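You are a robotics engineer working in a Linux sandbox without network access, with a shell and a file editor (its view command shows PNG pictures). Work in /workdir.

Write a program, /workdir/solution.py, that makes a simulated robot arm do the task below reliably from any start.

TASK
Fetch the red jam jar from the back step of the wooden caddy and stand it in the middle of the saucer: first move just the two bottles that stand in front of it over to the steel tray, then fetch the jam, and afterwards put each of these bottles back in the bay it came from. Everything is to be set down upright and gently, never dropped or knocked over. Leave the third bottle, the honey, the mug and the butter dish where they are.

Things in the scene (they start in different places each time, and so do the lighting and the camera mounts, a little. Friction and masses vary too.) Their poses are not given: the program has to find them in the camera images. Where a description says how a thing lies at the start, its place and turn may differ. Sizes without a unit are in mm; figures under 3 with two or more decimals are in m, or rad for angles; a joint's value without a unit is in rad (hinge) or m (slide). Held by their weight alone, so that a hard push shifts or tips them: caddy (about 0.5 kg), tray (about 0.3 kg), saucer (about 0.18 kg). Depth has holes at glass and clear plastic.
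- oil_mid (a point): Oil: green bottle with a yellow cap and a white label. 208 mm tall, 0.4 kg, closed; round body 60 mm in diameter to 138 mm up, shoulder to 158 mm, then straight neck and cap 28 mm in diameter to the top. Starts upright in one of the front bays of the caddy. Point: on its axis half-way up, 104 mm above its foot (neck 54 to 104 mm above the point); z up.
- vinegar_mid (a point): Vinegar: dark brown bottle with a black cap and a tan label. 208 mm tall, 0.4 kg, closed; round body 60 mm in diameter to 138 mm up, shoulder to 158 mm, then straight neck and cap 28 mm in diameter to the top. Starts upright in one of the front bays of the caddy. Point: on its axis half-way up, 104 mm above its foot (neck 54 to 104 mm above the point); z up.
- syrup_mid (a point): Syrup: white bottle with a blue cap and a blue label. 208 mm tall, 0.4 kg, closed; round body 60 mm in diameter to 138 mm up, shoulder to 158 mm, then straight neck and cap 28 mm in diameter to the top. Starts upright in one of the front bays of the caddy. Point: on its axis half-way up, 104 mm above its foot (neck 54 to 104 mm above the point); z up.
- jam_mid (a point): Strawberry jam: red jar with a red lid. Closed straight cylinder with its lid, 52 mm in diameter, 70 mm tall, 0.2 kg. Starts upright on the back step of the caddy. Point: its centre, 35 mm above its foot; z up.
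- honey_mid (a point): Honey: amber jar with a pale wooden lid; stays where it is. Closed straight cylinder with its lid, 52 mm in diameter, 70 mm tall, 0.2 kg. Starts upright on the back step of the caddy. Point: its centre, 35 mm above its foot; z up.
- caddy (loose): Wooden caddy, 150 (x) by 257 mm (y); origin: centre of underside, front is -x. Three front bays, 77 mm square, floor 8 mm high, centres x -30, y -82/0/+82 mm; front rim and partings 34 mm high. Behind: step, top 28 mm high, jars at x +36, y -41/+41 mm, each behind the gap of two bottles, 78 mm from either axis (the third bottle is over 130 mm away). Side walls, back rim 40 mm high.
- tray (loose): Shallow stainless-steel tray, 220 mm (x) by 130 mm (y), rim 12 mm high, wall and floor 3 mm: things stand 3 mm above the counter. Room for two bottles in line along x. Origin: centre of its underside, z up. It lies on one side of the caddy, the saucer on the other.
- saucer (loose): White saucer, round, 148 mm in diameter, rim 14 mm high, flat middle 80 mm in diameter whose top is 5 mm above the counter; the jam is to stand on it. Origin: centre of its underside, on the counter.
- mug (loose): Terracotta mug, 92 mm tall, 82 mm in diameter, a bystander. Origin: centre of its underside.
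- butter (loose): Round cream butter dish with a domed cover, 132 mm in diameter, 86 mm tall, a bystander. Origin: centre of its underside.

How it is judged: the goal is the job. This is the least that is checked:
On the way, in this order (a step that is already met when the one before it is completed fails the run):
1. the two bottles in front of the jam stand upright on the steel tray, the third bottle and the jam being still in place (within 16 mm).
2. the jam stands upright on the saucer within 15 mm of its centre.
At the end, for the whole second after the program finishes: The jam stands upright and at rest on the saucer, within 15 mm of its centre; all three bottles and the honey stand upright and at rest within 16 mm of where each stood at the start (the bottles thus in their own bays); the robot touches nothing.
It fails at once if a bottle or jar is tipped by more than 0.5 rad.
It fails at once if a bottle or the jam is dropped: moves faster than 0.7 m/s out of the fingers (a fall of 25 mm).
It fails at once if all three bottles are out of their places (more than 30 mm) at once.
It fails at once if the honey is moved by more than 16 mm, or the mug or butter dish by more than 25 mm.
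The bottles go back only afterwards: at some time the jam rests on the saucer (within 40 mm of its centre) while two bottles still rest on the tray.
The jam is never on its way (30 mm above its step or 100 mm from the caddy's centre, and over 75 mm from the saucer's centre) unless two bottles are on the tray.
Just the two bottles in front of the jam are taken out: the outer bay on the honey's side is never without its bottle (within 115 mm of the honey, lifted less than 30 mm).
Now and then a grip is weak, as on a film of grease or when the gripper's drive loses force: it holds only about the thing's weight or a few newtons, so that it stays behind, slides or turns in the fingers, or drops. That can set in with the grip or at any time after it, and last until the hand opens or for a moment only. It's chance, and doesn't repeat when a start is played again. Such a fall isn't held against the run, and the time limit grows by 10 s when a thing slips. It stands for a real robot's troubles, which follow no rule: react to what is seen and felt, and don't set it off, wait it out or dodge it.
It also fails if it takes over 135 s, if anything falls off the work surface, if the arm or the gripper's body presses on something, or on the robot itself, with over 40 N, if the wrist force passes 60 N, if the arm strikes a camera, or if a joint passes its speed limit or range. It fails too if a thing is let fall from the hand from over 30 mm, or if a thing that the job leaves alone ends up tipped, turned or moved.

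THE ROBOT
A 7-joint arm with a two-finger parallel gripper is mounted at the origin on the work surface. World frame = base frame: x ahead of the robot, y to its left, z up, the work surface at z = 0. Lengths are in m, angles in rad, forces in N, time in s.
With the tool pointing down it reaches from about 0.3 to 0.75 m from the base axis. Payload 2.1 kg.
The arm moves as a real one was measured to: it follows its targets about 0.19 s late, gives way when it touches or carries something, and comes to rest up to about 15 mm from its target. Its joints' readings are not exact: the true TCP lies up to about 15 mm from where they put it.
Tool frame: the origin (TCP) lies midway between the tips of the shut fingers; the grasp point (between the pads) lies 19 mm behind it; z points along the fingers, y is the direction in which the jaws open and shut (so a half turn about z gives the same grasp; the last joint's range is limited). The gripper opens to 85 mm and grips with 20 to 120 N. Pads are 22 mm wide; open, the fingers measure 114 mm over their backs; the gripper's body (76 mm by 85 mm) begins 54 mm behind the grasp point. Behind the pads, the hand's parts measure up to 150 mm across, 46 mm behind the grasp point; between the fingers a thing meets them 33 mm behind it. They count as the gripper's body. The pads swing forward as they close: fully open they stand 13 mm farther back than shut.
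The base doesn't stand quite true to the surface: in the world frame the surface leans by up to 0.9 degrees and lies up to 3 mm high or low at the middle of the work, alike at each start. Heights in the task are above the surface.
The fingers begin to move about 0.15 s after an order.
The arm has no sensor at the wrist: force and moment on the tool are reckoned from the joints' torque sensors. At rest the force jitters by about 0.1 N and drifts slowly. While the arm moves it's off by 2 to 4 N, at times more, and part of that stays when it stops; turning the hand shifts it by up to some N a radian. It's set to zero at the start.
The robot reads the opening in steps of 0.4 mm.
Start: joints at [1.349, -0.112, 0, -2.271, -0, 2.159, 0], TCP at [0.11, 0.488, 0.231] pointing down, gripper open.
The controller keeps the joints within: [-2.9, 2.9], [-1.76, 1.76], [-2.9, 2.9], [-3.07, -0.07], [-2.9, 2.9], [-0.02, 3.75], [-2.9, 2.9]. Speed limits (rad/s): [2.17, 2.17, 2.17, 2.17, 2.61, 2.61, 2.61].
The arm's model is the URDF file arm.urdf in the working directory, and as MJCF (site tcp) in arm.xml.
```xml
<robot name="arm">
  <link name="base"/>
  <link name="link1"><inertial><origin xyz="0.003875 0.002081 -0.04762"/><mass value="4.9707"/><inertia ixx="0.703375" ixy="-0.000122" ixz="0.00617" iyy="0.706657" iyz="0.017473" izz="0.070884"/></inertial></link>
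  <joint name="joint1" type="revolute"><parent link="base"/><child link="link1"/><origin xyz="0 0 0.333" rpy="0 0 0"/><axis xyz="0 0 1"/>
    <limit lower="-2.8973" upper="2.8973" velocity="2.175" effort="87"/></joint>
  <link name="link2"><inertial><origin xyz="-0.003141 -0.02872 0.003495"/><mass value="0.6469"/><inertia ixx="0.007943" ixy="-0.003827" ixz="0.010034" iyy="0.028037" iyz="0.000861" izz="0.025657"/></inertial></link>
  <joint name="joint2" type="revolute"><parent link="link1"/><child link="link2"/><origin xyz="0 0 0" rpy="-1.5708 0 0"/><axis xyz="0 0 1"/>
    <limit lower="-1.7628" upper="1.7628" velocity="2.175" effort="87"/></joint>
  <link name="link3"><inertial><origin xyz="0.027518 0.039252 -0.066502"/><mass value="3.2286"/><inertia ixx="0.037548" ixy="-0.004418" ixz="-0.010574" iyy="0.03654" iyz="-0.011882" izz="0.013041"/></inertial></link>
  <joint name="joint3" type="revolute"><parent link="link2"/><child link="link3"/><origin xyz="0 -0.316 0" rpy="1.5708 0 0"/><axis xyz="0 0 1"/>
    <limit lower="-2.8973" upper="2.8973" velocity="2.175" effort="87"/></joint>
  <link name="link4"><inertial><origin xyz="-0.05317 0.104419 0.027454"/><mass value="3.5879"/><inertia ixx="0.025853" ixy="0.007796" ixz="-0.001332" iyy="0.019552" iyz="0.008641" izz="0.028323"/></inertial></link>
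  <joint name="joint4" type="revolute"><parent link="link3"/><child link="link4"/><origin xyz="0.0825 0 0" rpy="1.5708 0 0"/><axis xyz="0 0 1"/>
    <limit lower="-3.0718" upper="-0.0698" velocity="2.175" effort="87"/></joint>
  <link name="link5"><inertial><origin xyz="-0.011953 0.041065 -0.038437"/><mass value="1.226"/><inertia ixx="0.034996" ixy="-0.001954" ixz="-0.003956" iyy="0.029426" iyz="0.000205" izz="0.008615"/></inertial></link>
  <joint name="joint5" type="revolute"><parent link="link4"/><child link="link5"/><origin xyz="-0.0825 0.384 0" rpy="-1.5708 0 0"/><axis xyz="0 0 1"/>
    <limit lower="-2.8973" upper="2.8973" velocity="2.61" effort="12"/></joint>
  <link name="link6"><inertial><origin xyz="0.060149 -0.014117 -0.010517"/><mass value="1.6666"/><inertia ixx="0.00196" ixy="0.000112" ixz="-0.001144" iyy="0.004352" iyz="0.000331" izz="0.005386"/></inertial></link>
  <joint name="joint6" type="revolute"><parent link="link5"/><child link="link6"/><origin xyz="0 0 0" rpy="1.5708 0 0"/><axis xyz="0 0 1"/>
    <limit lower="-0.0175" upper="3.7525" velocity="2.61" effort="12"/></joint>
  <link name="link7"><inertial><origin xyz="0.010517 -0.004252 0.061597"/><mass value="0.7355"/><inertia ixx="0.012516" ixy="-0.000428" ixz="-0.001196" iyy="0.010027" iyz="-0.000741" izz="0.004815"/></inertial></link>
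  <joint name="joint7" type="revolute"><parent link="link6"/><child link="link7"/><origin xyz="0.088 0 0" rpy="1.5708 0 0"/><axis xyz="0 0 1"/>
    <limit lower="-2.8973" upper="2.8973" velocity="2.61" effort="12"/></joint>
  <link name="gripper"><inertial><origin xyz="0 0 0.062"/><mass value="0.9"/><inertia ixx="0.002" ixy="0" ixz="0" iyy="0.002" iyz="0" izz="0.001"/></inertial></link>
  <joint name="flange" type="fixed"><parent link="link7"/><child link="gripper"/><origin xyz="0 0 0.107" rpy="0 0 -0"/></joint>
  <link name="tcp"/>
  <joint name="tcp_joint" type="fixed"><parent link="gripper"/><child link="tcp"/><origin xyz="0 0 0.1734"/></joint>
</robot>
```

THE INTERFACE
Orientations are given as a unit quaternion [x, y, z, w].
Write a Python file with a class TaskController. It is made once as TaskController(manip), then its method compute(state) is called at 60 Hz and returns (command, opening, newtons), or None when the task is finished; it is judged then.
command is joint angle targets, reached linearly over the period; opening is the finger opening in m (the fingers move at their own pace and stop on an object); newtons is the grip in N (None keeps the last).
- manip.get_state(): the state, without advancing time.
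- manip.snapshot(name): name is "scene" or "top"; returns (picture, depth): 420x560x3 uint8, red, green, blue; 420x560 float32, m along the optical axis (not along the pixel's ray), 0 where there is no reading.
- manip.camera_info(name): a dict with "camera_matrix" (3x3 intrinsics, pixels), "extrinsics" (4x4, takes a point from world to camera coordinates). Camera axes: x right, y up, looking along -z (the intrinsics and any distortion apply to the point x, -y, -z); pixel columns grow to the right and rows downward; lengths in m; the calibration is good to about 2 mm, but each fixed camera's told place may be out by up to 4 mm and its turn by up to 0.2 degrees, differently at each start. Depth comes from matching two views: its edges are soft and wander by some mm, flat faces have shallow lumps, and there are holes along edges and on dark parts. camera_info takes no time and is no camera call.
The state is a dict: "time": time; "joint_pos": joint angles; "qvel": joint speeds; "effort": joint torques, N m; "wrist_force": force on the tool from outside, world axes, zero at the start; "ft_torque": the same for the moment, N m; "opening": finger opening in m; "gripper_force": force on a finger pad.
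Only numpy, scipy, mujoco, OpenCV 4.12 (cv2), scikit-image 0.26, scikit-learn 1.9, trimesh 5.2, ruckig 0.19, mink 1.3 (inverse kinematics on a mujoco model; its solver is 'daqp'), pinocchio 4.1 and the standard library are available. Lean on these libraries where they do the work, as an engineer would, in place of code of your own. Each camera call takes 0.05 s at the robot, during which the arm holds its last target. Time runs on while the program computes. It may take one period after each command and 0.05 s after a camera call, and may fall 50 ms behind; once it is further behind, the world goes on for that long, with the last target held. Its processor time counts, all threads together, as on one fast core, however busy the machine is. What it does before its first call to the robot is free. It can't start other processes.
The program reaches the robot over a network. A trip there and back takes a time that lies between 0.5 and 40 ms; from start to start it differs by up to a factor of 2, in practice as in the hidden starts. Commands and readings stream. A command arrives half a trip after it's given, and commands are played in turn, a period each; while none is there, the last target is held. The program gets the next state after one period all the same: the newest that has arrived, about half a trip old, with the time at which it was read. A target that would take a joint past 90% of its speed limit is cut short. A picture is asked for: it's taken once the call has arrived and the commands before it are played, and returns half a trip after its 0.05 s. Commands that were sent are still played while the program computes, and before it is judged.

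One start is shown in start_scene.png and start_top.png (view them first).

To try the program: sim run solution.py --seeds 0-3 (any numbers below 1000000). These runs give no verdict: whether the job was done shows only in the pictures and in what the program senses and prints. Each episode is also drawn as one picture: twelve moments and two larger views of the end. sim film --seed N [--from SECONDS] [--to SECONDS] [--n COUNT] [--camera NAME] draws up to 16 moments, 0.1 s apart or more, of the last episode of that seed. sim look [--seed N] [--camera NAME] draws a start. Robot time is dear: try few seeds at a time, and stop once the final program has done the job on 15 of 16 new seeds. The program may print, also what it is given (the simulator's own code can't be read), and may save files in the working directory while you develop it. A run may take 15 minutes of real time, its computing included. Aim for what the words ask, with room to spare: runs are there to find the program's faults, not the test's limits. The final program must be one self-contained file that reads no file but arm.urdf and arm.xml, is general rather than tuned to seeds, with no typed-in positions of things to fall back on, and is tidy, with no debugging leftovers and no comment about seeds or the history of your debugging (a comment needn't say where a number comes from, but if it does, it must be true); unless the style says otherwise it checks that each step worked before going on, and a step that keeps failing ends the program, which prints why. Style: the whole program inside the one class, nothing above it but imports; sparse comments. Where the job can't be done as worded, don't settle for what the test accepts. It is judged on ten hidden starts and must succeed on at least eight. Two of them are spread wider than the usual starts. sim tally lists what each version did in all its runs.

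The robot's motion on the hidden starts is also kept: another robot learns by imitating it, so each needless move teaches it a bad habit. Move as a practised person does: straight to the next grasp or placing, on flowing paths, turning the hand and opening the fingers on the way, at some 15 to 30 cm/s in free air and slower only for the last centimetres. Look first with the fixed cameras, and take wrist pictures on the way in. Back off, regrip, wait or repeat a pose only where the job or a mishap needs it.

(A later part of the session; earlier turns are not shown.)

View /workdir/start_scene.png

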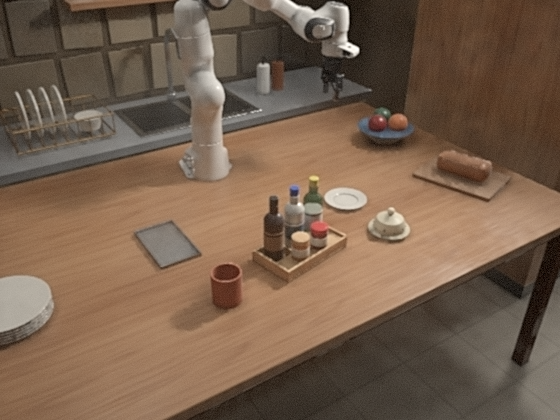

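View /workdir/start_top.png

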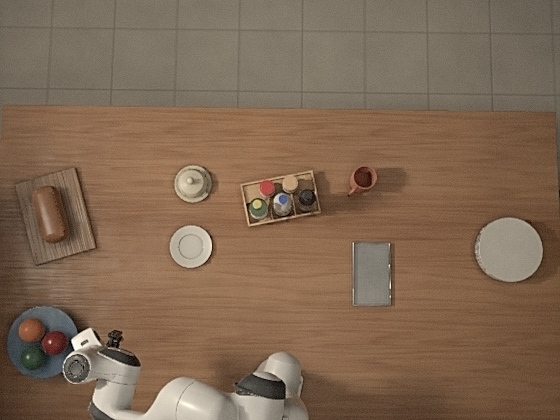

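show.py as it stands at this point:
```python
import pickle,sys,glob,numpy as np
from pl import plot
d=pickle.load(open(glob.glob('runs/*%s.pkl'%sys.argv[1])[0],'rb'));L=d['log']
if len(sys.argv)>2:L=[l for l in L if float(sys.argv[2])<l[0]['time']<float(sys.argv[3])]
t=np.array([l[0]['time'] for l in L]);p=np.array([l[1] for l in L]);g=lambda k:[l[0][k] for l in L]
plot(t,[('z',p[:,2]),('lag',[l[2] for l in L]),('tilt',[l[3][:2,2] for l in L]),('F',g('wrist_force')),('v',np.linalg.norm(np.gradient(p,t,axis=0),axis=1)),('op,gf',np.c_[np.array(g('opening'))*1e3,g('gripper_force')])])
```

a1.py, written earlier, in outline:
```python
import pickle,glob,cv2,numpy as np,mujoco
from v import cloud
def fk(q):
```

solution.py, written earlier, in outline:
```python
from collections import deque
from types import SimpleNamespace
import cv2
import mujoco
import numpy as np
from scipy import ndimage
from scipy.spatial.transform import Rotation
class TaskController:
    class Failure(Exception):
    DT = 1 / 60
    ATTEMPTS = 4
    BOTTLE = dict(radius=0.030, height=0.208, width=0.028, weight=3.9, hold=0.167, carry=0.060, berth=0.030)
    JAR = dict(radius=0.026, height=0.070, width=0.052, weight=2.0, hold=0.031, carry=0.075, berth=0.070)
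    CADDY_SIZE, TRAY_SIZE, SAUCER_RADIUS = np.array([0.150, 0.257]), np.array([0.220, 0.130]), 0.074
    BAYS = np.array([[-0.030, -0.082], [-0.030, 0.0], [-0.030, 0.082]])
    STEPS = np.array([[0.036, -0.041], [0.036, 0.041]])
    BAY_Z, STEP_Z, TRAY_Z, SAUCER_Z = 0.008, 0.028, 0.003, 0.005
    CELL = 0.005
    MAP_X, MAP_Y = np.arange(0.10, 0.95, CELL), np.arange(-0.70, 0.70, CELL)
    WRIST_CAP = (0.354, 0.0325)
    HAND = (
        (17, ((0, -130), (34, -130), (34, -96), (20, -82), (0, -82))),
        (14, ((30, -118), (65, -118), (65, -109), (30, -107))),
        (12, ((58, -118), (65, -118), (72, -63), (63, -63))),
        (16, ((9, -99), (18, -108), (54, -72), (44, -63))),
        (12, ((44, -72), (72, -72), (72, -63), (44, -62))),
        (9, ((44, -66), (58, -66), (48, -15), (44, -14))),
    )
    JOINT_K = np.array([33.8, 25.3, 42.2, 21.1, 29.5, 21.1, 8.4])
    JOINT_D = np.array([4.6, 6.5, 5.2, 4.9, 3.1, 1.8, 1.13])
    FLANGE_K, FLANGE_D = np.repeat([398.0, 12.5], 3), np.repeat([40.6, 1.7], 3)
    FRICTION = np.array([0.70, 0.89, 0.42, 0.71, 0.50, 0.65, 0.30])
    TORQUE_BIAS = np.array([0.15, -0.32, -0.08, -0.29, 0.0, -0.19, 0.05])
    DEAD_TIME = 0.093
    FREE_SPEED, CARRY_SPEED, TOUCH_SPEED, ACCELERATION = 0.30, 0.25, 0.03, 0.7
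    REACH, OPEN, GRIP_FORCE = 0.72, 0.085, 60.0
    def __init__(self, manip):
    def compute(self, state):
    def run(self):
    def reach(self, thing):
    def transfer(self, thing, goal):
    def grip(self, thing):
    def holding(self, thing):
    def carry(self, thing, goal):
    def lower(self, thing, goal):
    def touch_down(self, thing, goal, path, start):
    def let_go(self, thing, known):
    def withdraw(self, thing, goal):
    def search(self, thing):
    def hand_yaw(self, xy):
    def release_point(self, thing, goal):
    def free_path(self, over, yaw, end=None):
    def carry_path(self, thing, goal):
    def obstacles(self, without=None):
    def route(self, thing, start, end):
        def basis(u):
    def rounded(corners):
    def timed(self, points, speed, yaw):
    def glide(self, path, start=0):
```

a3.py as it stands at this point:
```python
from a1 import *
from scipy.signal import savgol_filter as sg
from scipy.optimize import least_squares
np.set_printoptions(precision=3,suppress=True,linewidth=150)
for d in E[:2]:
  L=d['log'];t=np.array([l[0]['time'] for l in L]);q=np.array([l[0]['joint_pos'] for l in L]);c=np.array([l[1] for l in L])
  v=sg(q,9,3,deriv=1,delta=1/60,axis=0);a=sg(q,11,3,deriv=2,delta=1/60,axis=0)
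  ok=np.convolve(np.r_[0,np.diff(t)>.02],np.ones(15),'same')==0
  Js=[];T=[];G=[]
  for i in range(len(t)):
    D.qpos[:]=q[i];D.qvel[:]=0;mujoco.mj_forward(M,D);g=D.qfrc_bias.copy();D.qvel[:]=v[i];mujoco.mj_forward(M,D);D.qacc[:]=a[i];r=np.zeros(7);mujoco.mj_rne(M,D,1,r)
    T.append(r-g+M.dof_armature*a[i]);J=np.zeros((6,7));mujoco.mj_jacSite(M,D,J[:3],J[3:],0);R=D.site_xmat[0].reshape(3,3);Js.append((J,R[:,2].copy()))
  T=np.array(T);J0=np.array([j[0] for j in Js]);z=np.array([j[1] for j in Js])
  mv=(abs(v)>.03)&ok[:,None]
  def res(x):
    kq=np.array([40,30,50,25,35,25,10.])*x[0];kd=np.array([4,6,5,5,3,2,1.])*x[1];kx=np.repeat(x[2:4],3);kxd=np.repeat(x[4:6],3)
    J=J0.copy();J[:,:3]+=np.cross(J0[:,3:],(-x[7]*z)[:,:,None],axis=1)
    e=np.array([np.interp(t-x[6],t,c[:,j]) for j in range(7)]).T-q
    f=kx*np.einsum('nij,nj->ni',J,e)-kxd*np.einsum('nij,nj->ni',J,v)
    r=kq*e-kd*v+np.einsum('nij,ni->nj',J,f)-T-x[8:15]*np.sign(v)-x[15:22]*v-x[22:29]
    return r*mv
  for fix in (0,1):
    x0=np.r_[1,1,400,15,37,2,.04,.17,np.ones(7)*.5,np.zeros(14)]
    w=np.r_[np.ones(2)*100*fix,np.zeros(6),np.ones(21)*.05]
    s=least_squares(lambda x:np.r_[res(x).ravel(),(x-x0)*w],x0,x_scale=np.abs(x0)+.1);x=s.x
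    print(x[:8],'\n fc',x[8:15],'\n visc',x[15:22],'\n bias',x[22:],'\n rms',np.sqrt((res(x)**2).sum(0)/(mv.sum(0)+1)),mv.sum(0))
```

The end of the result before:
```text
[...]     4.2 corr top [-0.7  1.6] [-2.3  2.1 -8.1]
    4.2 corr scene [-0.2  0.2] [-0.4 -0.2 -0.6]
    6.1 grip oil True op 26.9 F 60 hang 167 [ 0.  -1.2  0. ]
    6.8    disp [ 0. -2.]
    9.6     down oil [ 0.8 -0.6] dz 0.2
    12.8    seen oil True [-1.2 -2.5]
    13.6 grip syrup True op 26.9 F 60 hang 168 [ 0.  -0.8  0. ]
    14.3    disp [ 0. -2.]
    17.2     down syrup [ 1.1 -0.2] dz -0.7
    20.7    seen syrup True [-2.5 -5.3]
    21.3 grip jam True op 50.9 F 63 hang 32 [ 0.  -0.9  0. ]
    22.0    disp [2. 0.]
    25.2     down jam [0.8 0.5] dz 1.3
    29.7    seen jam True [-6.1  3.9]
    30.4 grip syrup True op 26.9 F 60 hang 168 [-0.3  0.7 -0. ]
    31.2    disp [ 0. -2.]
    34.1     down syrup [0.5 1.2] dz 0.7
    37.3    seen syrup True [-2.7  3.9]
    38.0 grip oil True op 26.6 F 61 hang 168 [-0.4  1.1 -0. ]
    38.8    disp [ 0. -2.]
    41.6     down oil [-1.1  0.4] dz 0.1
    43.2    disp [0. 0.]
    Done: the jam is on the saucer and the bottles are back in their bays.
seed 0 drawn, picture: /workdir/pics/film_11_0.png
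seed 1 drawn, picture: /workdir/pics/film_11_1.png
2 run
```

```bash
cd /workdir; python3 show.py 9164; wc -l solution.py
```

View /workdir/pics/film_11_1.png

View /workdir/p.png

```text
809 solution.py
```

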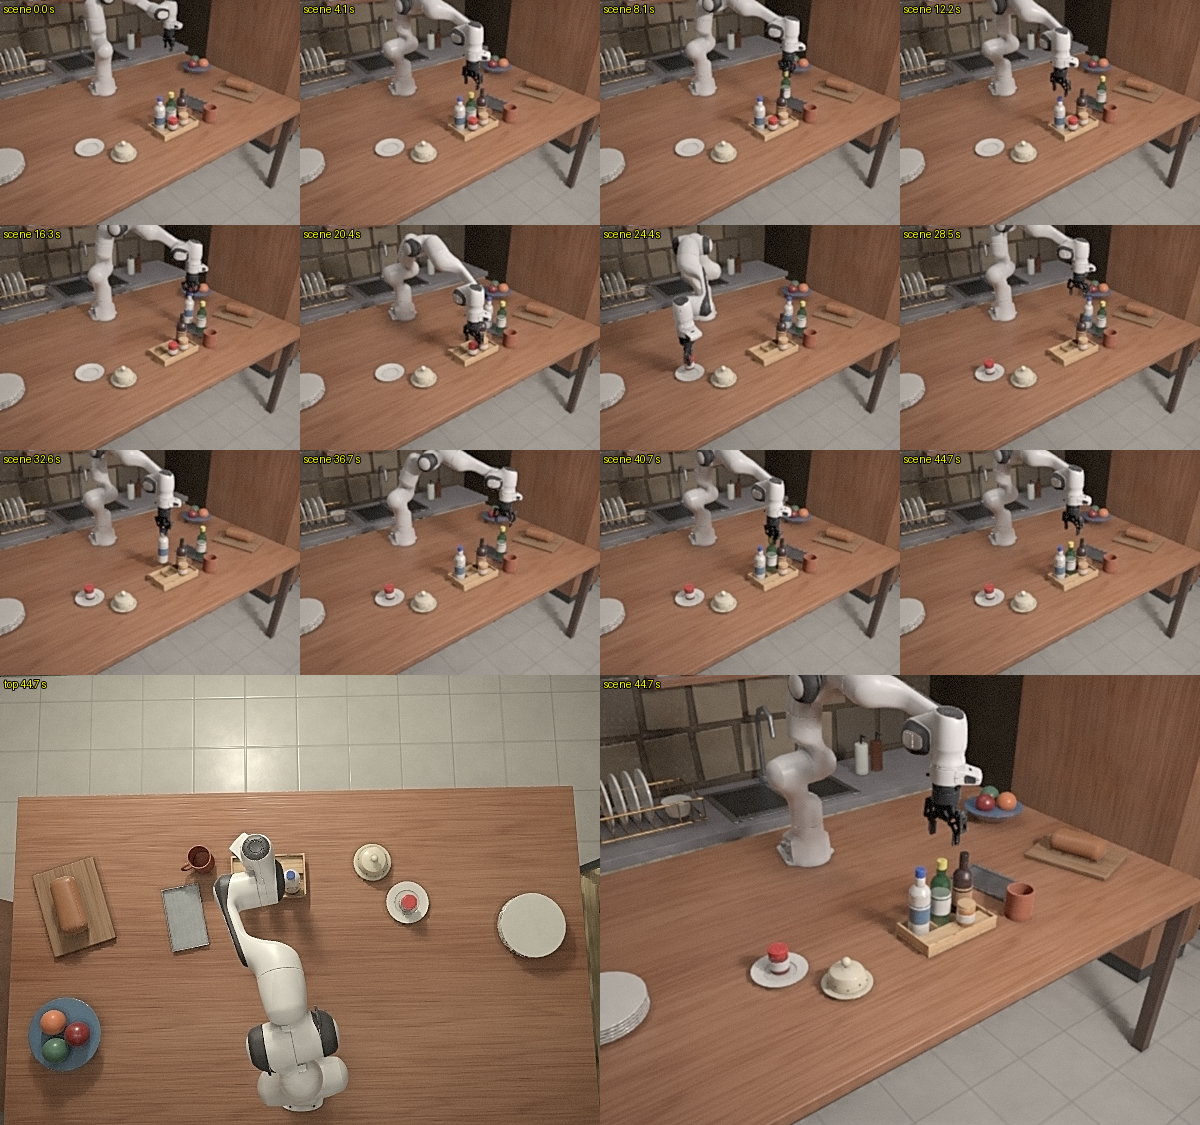

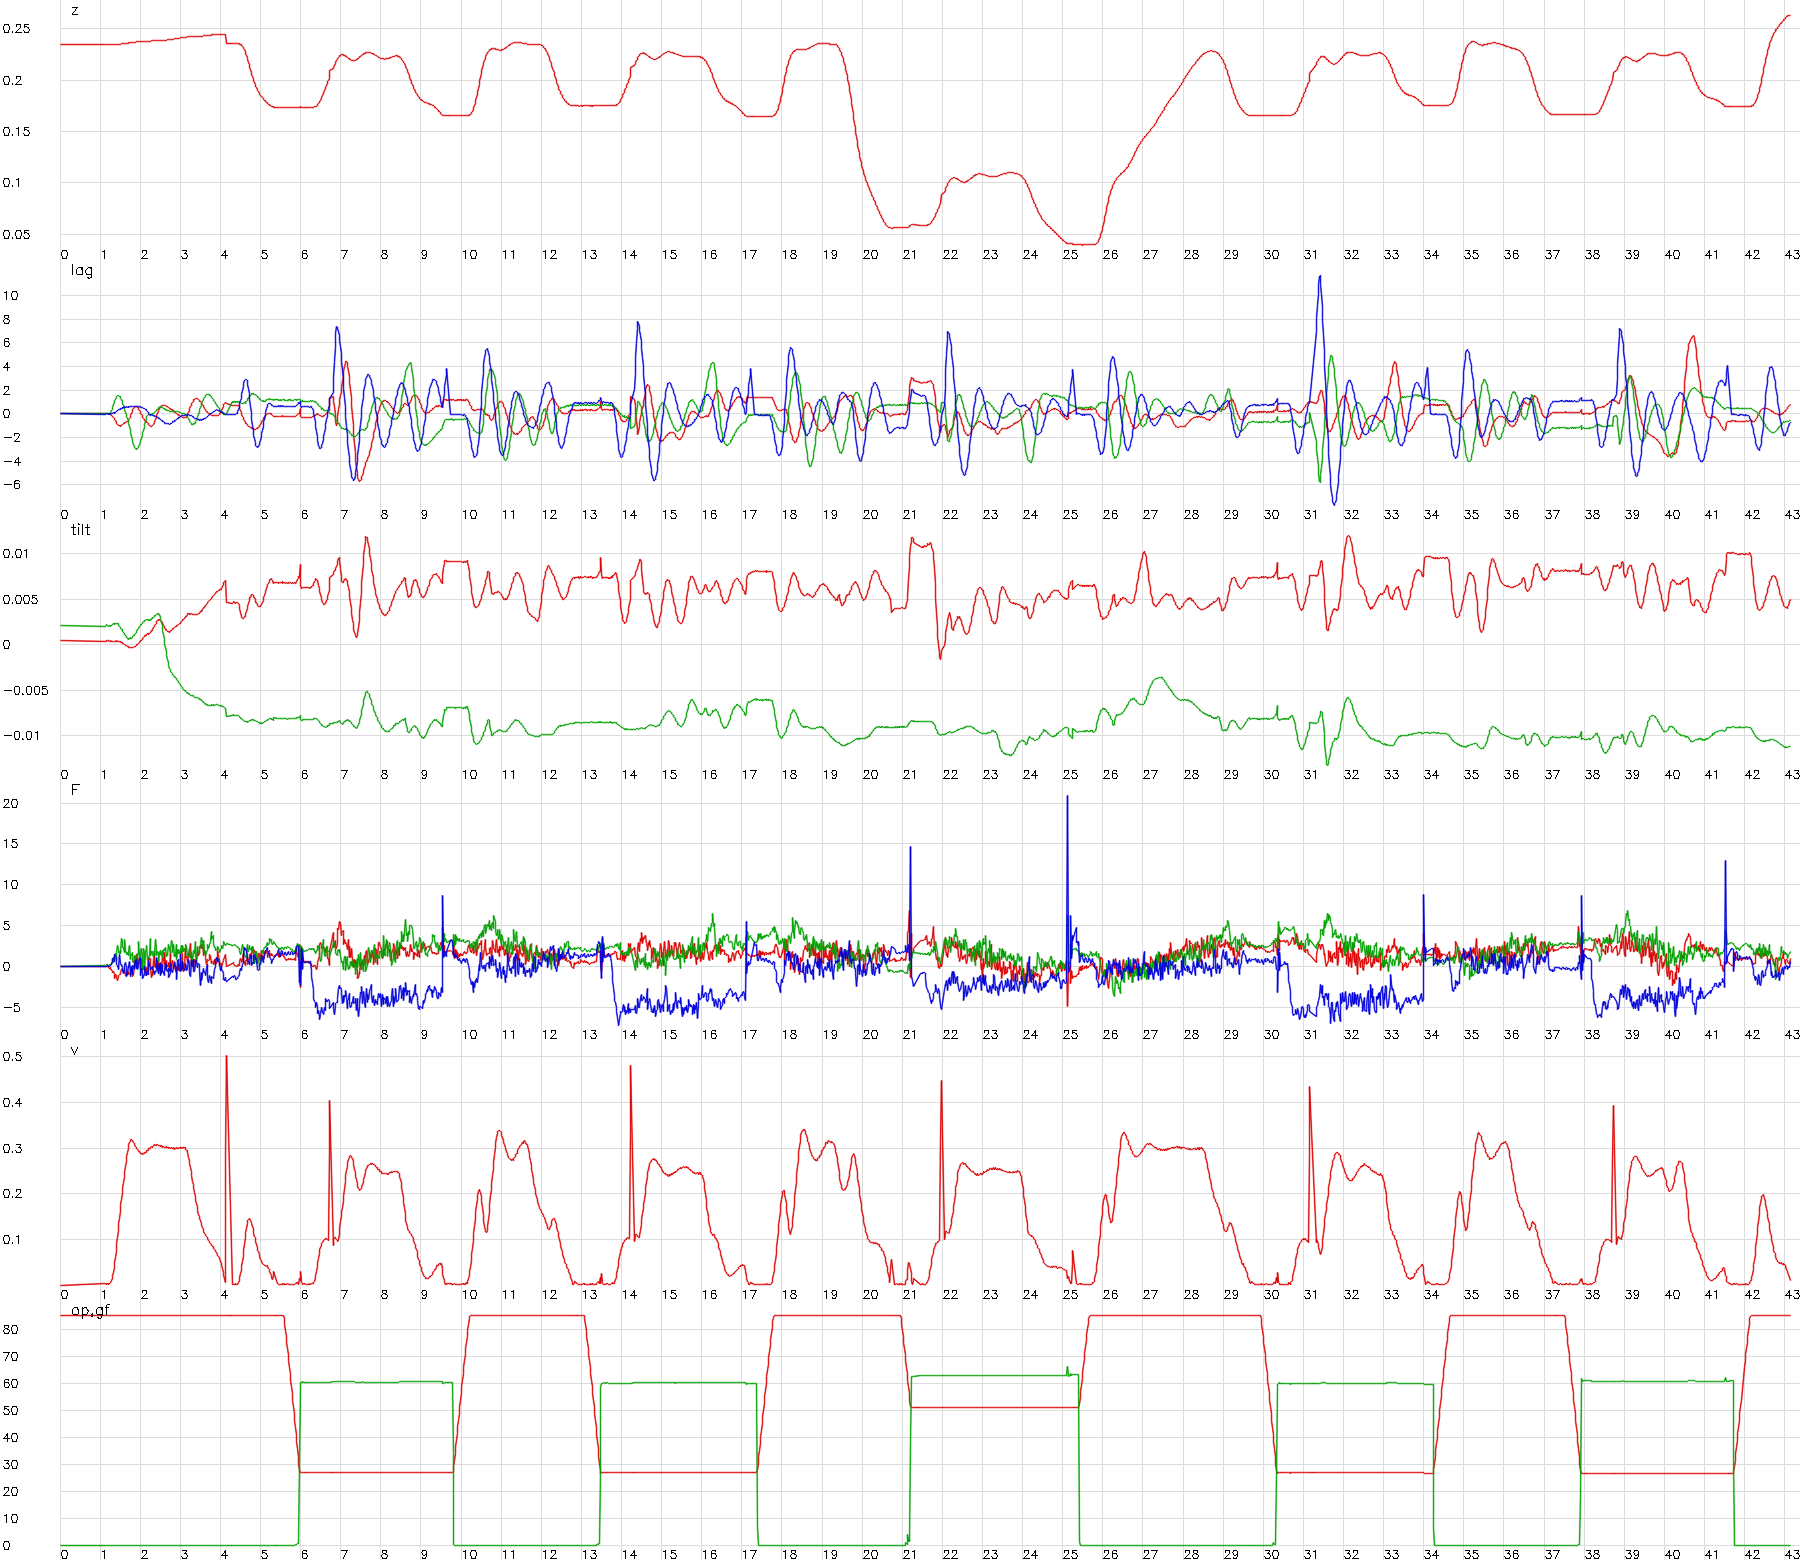

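```bash
cd /workdir; export OMP_NUM_THREADS=1 OPENBLAS_NUM_THREADS=1; cat > a6.py <<'E'
from a1 import *
from scipy.signal import savgol_filter as sg
from scipy.optimize import least_squares
np.set_printoptions(precision=3,suppress=True,linewidth=150)
for f in sorted(glob.glob('runs/*.pkl'))[-2:]:
  L=pickle.load(open(f,'rb'))['log'];t=np.array([l[0]['time'] for l in L]);q=np.array([l[0]['joint_pos'] for l in L]);c=np.array([l[4] for l in L]);ld=np.array([l[5] for l in L])
  print(np.round(np.diff(t)[np.diff(t)>.02],3))
  v=sg(q,7,3,deriv=1,delta=1/60,axis=0);a=sg(q,9,3,deriv=2,delta=1/60,axis=0)
  ok=np.convolve((np.r_[0,np.diff(t)>.02]+np.r_[0,abs(np.diff(ld))])>0,np.ones(31),'same')==0
  Js=[];T=[]
  for i in range(len(t)):
    D.qpos[:]=q[i];D.qvel[:]=0;mujoco.mj_forward(M,D);g=D.qfrc_bias.copy();D.qvel[:]=v[i];mujoco.mj_forward(M,D);D.qacc[:]=a[i];r=np.zeros(7);mujoco.mj_rne(M,D,1,r)
    T.append(r-g);J=np.zeros((6,7));mujoco.mj_jacSite(M,D,J[:3],J[3:],0);R=D.site_xmat[0].reshape(3,3);Js.append((J,R[:,2].copy()))
  T=np.array(T);J0=np.array([j[0] for j in Js]);z=np.array([j[1] for j in Js]);J=J0.copy();J[:,:3]+=np.cross(J0[:,3:],(-.1734*z)[:,:,None],axis=1)
  mv=(abs(v)>.015)&ok[:,None]
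  def res(x):
    kq=np.array([40,30,50,25,35,25,10.])*x[0];kx=np.repeat(x[2:4],3);kxd=np.repeat(x[4:6],3)
    e=np.array([np.interp(t-x[6],t,c[:,j]) for j in range(7)]).T-q
    f=kx*np.einsum('nij,nj->ni',J,e)-kxd*np.einsum('nij,nj->ni',J,v)
    return (kq*e+np.einsum('nij,ni->nj',J,f)-T-M.dof_armature*a*x[1]-x[8:15]*np.sign(v)-x[15:22]*v-x[22:29]-x[7]*ld[:,None]*J0[:,2])*mv
  from solution import TaskController as S
  x0=np.r_[.844,1,398,12.5,40.6,1.7,.093,1,S.FRICTION,S.JOINT_D,S.TORQUE_BIAS];w=np.r_[0,3,np.zeros(6),np.ones(21)*.3]
  x=least_squares(lambda x:np.r_[res(x).ravel(),(x-x0)*w],x0,x_scale=np.abs(x0)+.1).x
  print(x[:8],'\n fc',x[8:15],'\n visc',x[15:22],'\n bias',x[22:],'\n rms',np.sqrt((res(x)**2).sum(0)/(mv.sum(0)+1)),np.sqrt((res(x0)**2).sum(0)/(mv.sum(0)+1)),mv.sum(0))
E
python3 a6.py
```

```text
[1.058 0.15  0.083 0.083 0.083 0.083 0.083 0.083 0.083 0.083 0.083 0.083 0.083 0.083 0.083 0.083 0.083 0.083 0.083 0.083 0.142 0.083 0.083]
[  0.794   0.395 358.924  14.648  35.134   1.973   0.096   0.946] 
 fc [0.534 0.909 0.129 0.66  0.629 0.679 0.31 ] 
 visc [4.436 5.923 5.017 4.466 3.101 1.477 1.045] 
 bias [ 0.168 -0.198  0.229 -0.334 -0.129 -0.18   0.052] 
 rms [0.177 0.174 0.231 0.119 0.016 0.039 0.029] [0.214 0.247 0.457 0.167 0.235 0.047 0.03 ] [1020 1334   38 1296   18 1166  874]
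[1.133 0.15  0.092 0.083 0.083 0.092 0.083 0.083 0.092 0.083 0.083 0.158 0.083 0.083 0.083 0.092 0.158 0.083 0.092 0.083 0.083 0.092 0.083]
[  0.729   0.435 362.951  14.111  36.474   1.967   0.095   0.997] 
 fc [0.556 0.907 0.131 0.652 0.654 0.611 0.309] 
 visc [3.869 5.786 5.047 4.044 3.103 1.412 0.948] 
 bias [ 0.226 -0.146  0.354 -0.298 -0.047 -0.163  0.049] 
 rms [0.251 0.194 0.204 0.131 0.004 0.041 0.021] [0.283 0.293 0.582 0.17  0.218 0.052 0.023] [1194 1480   32 1473   17 1346 1014]
```

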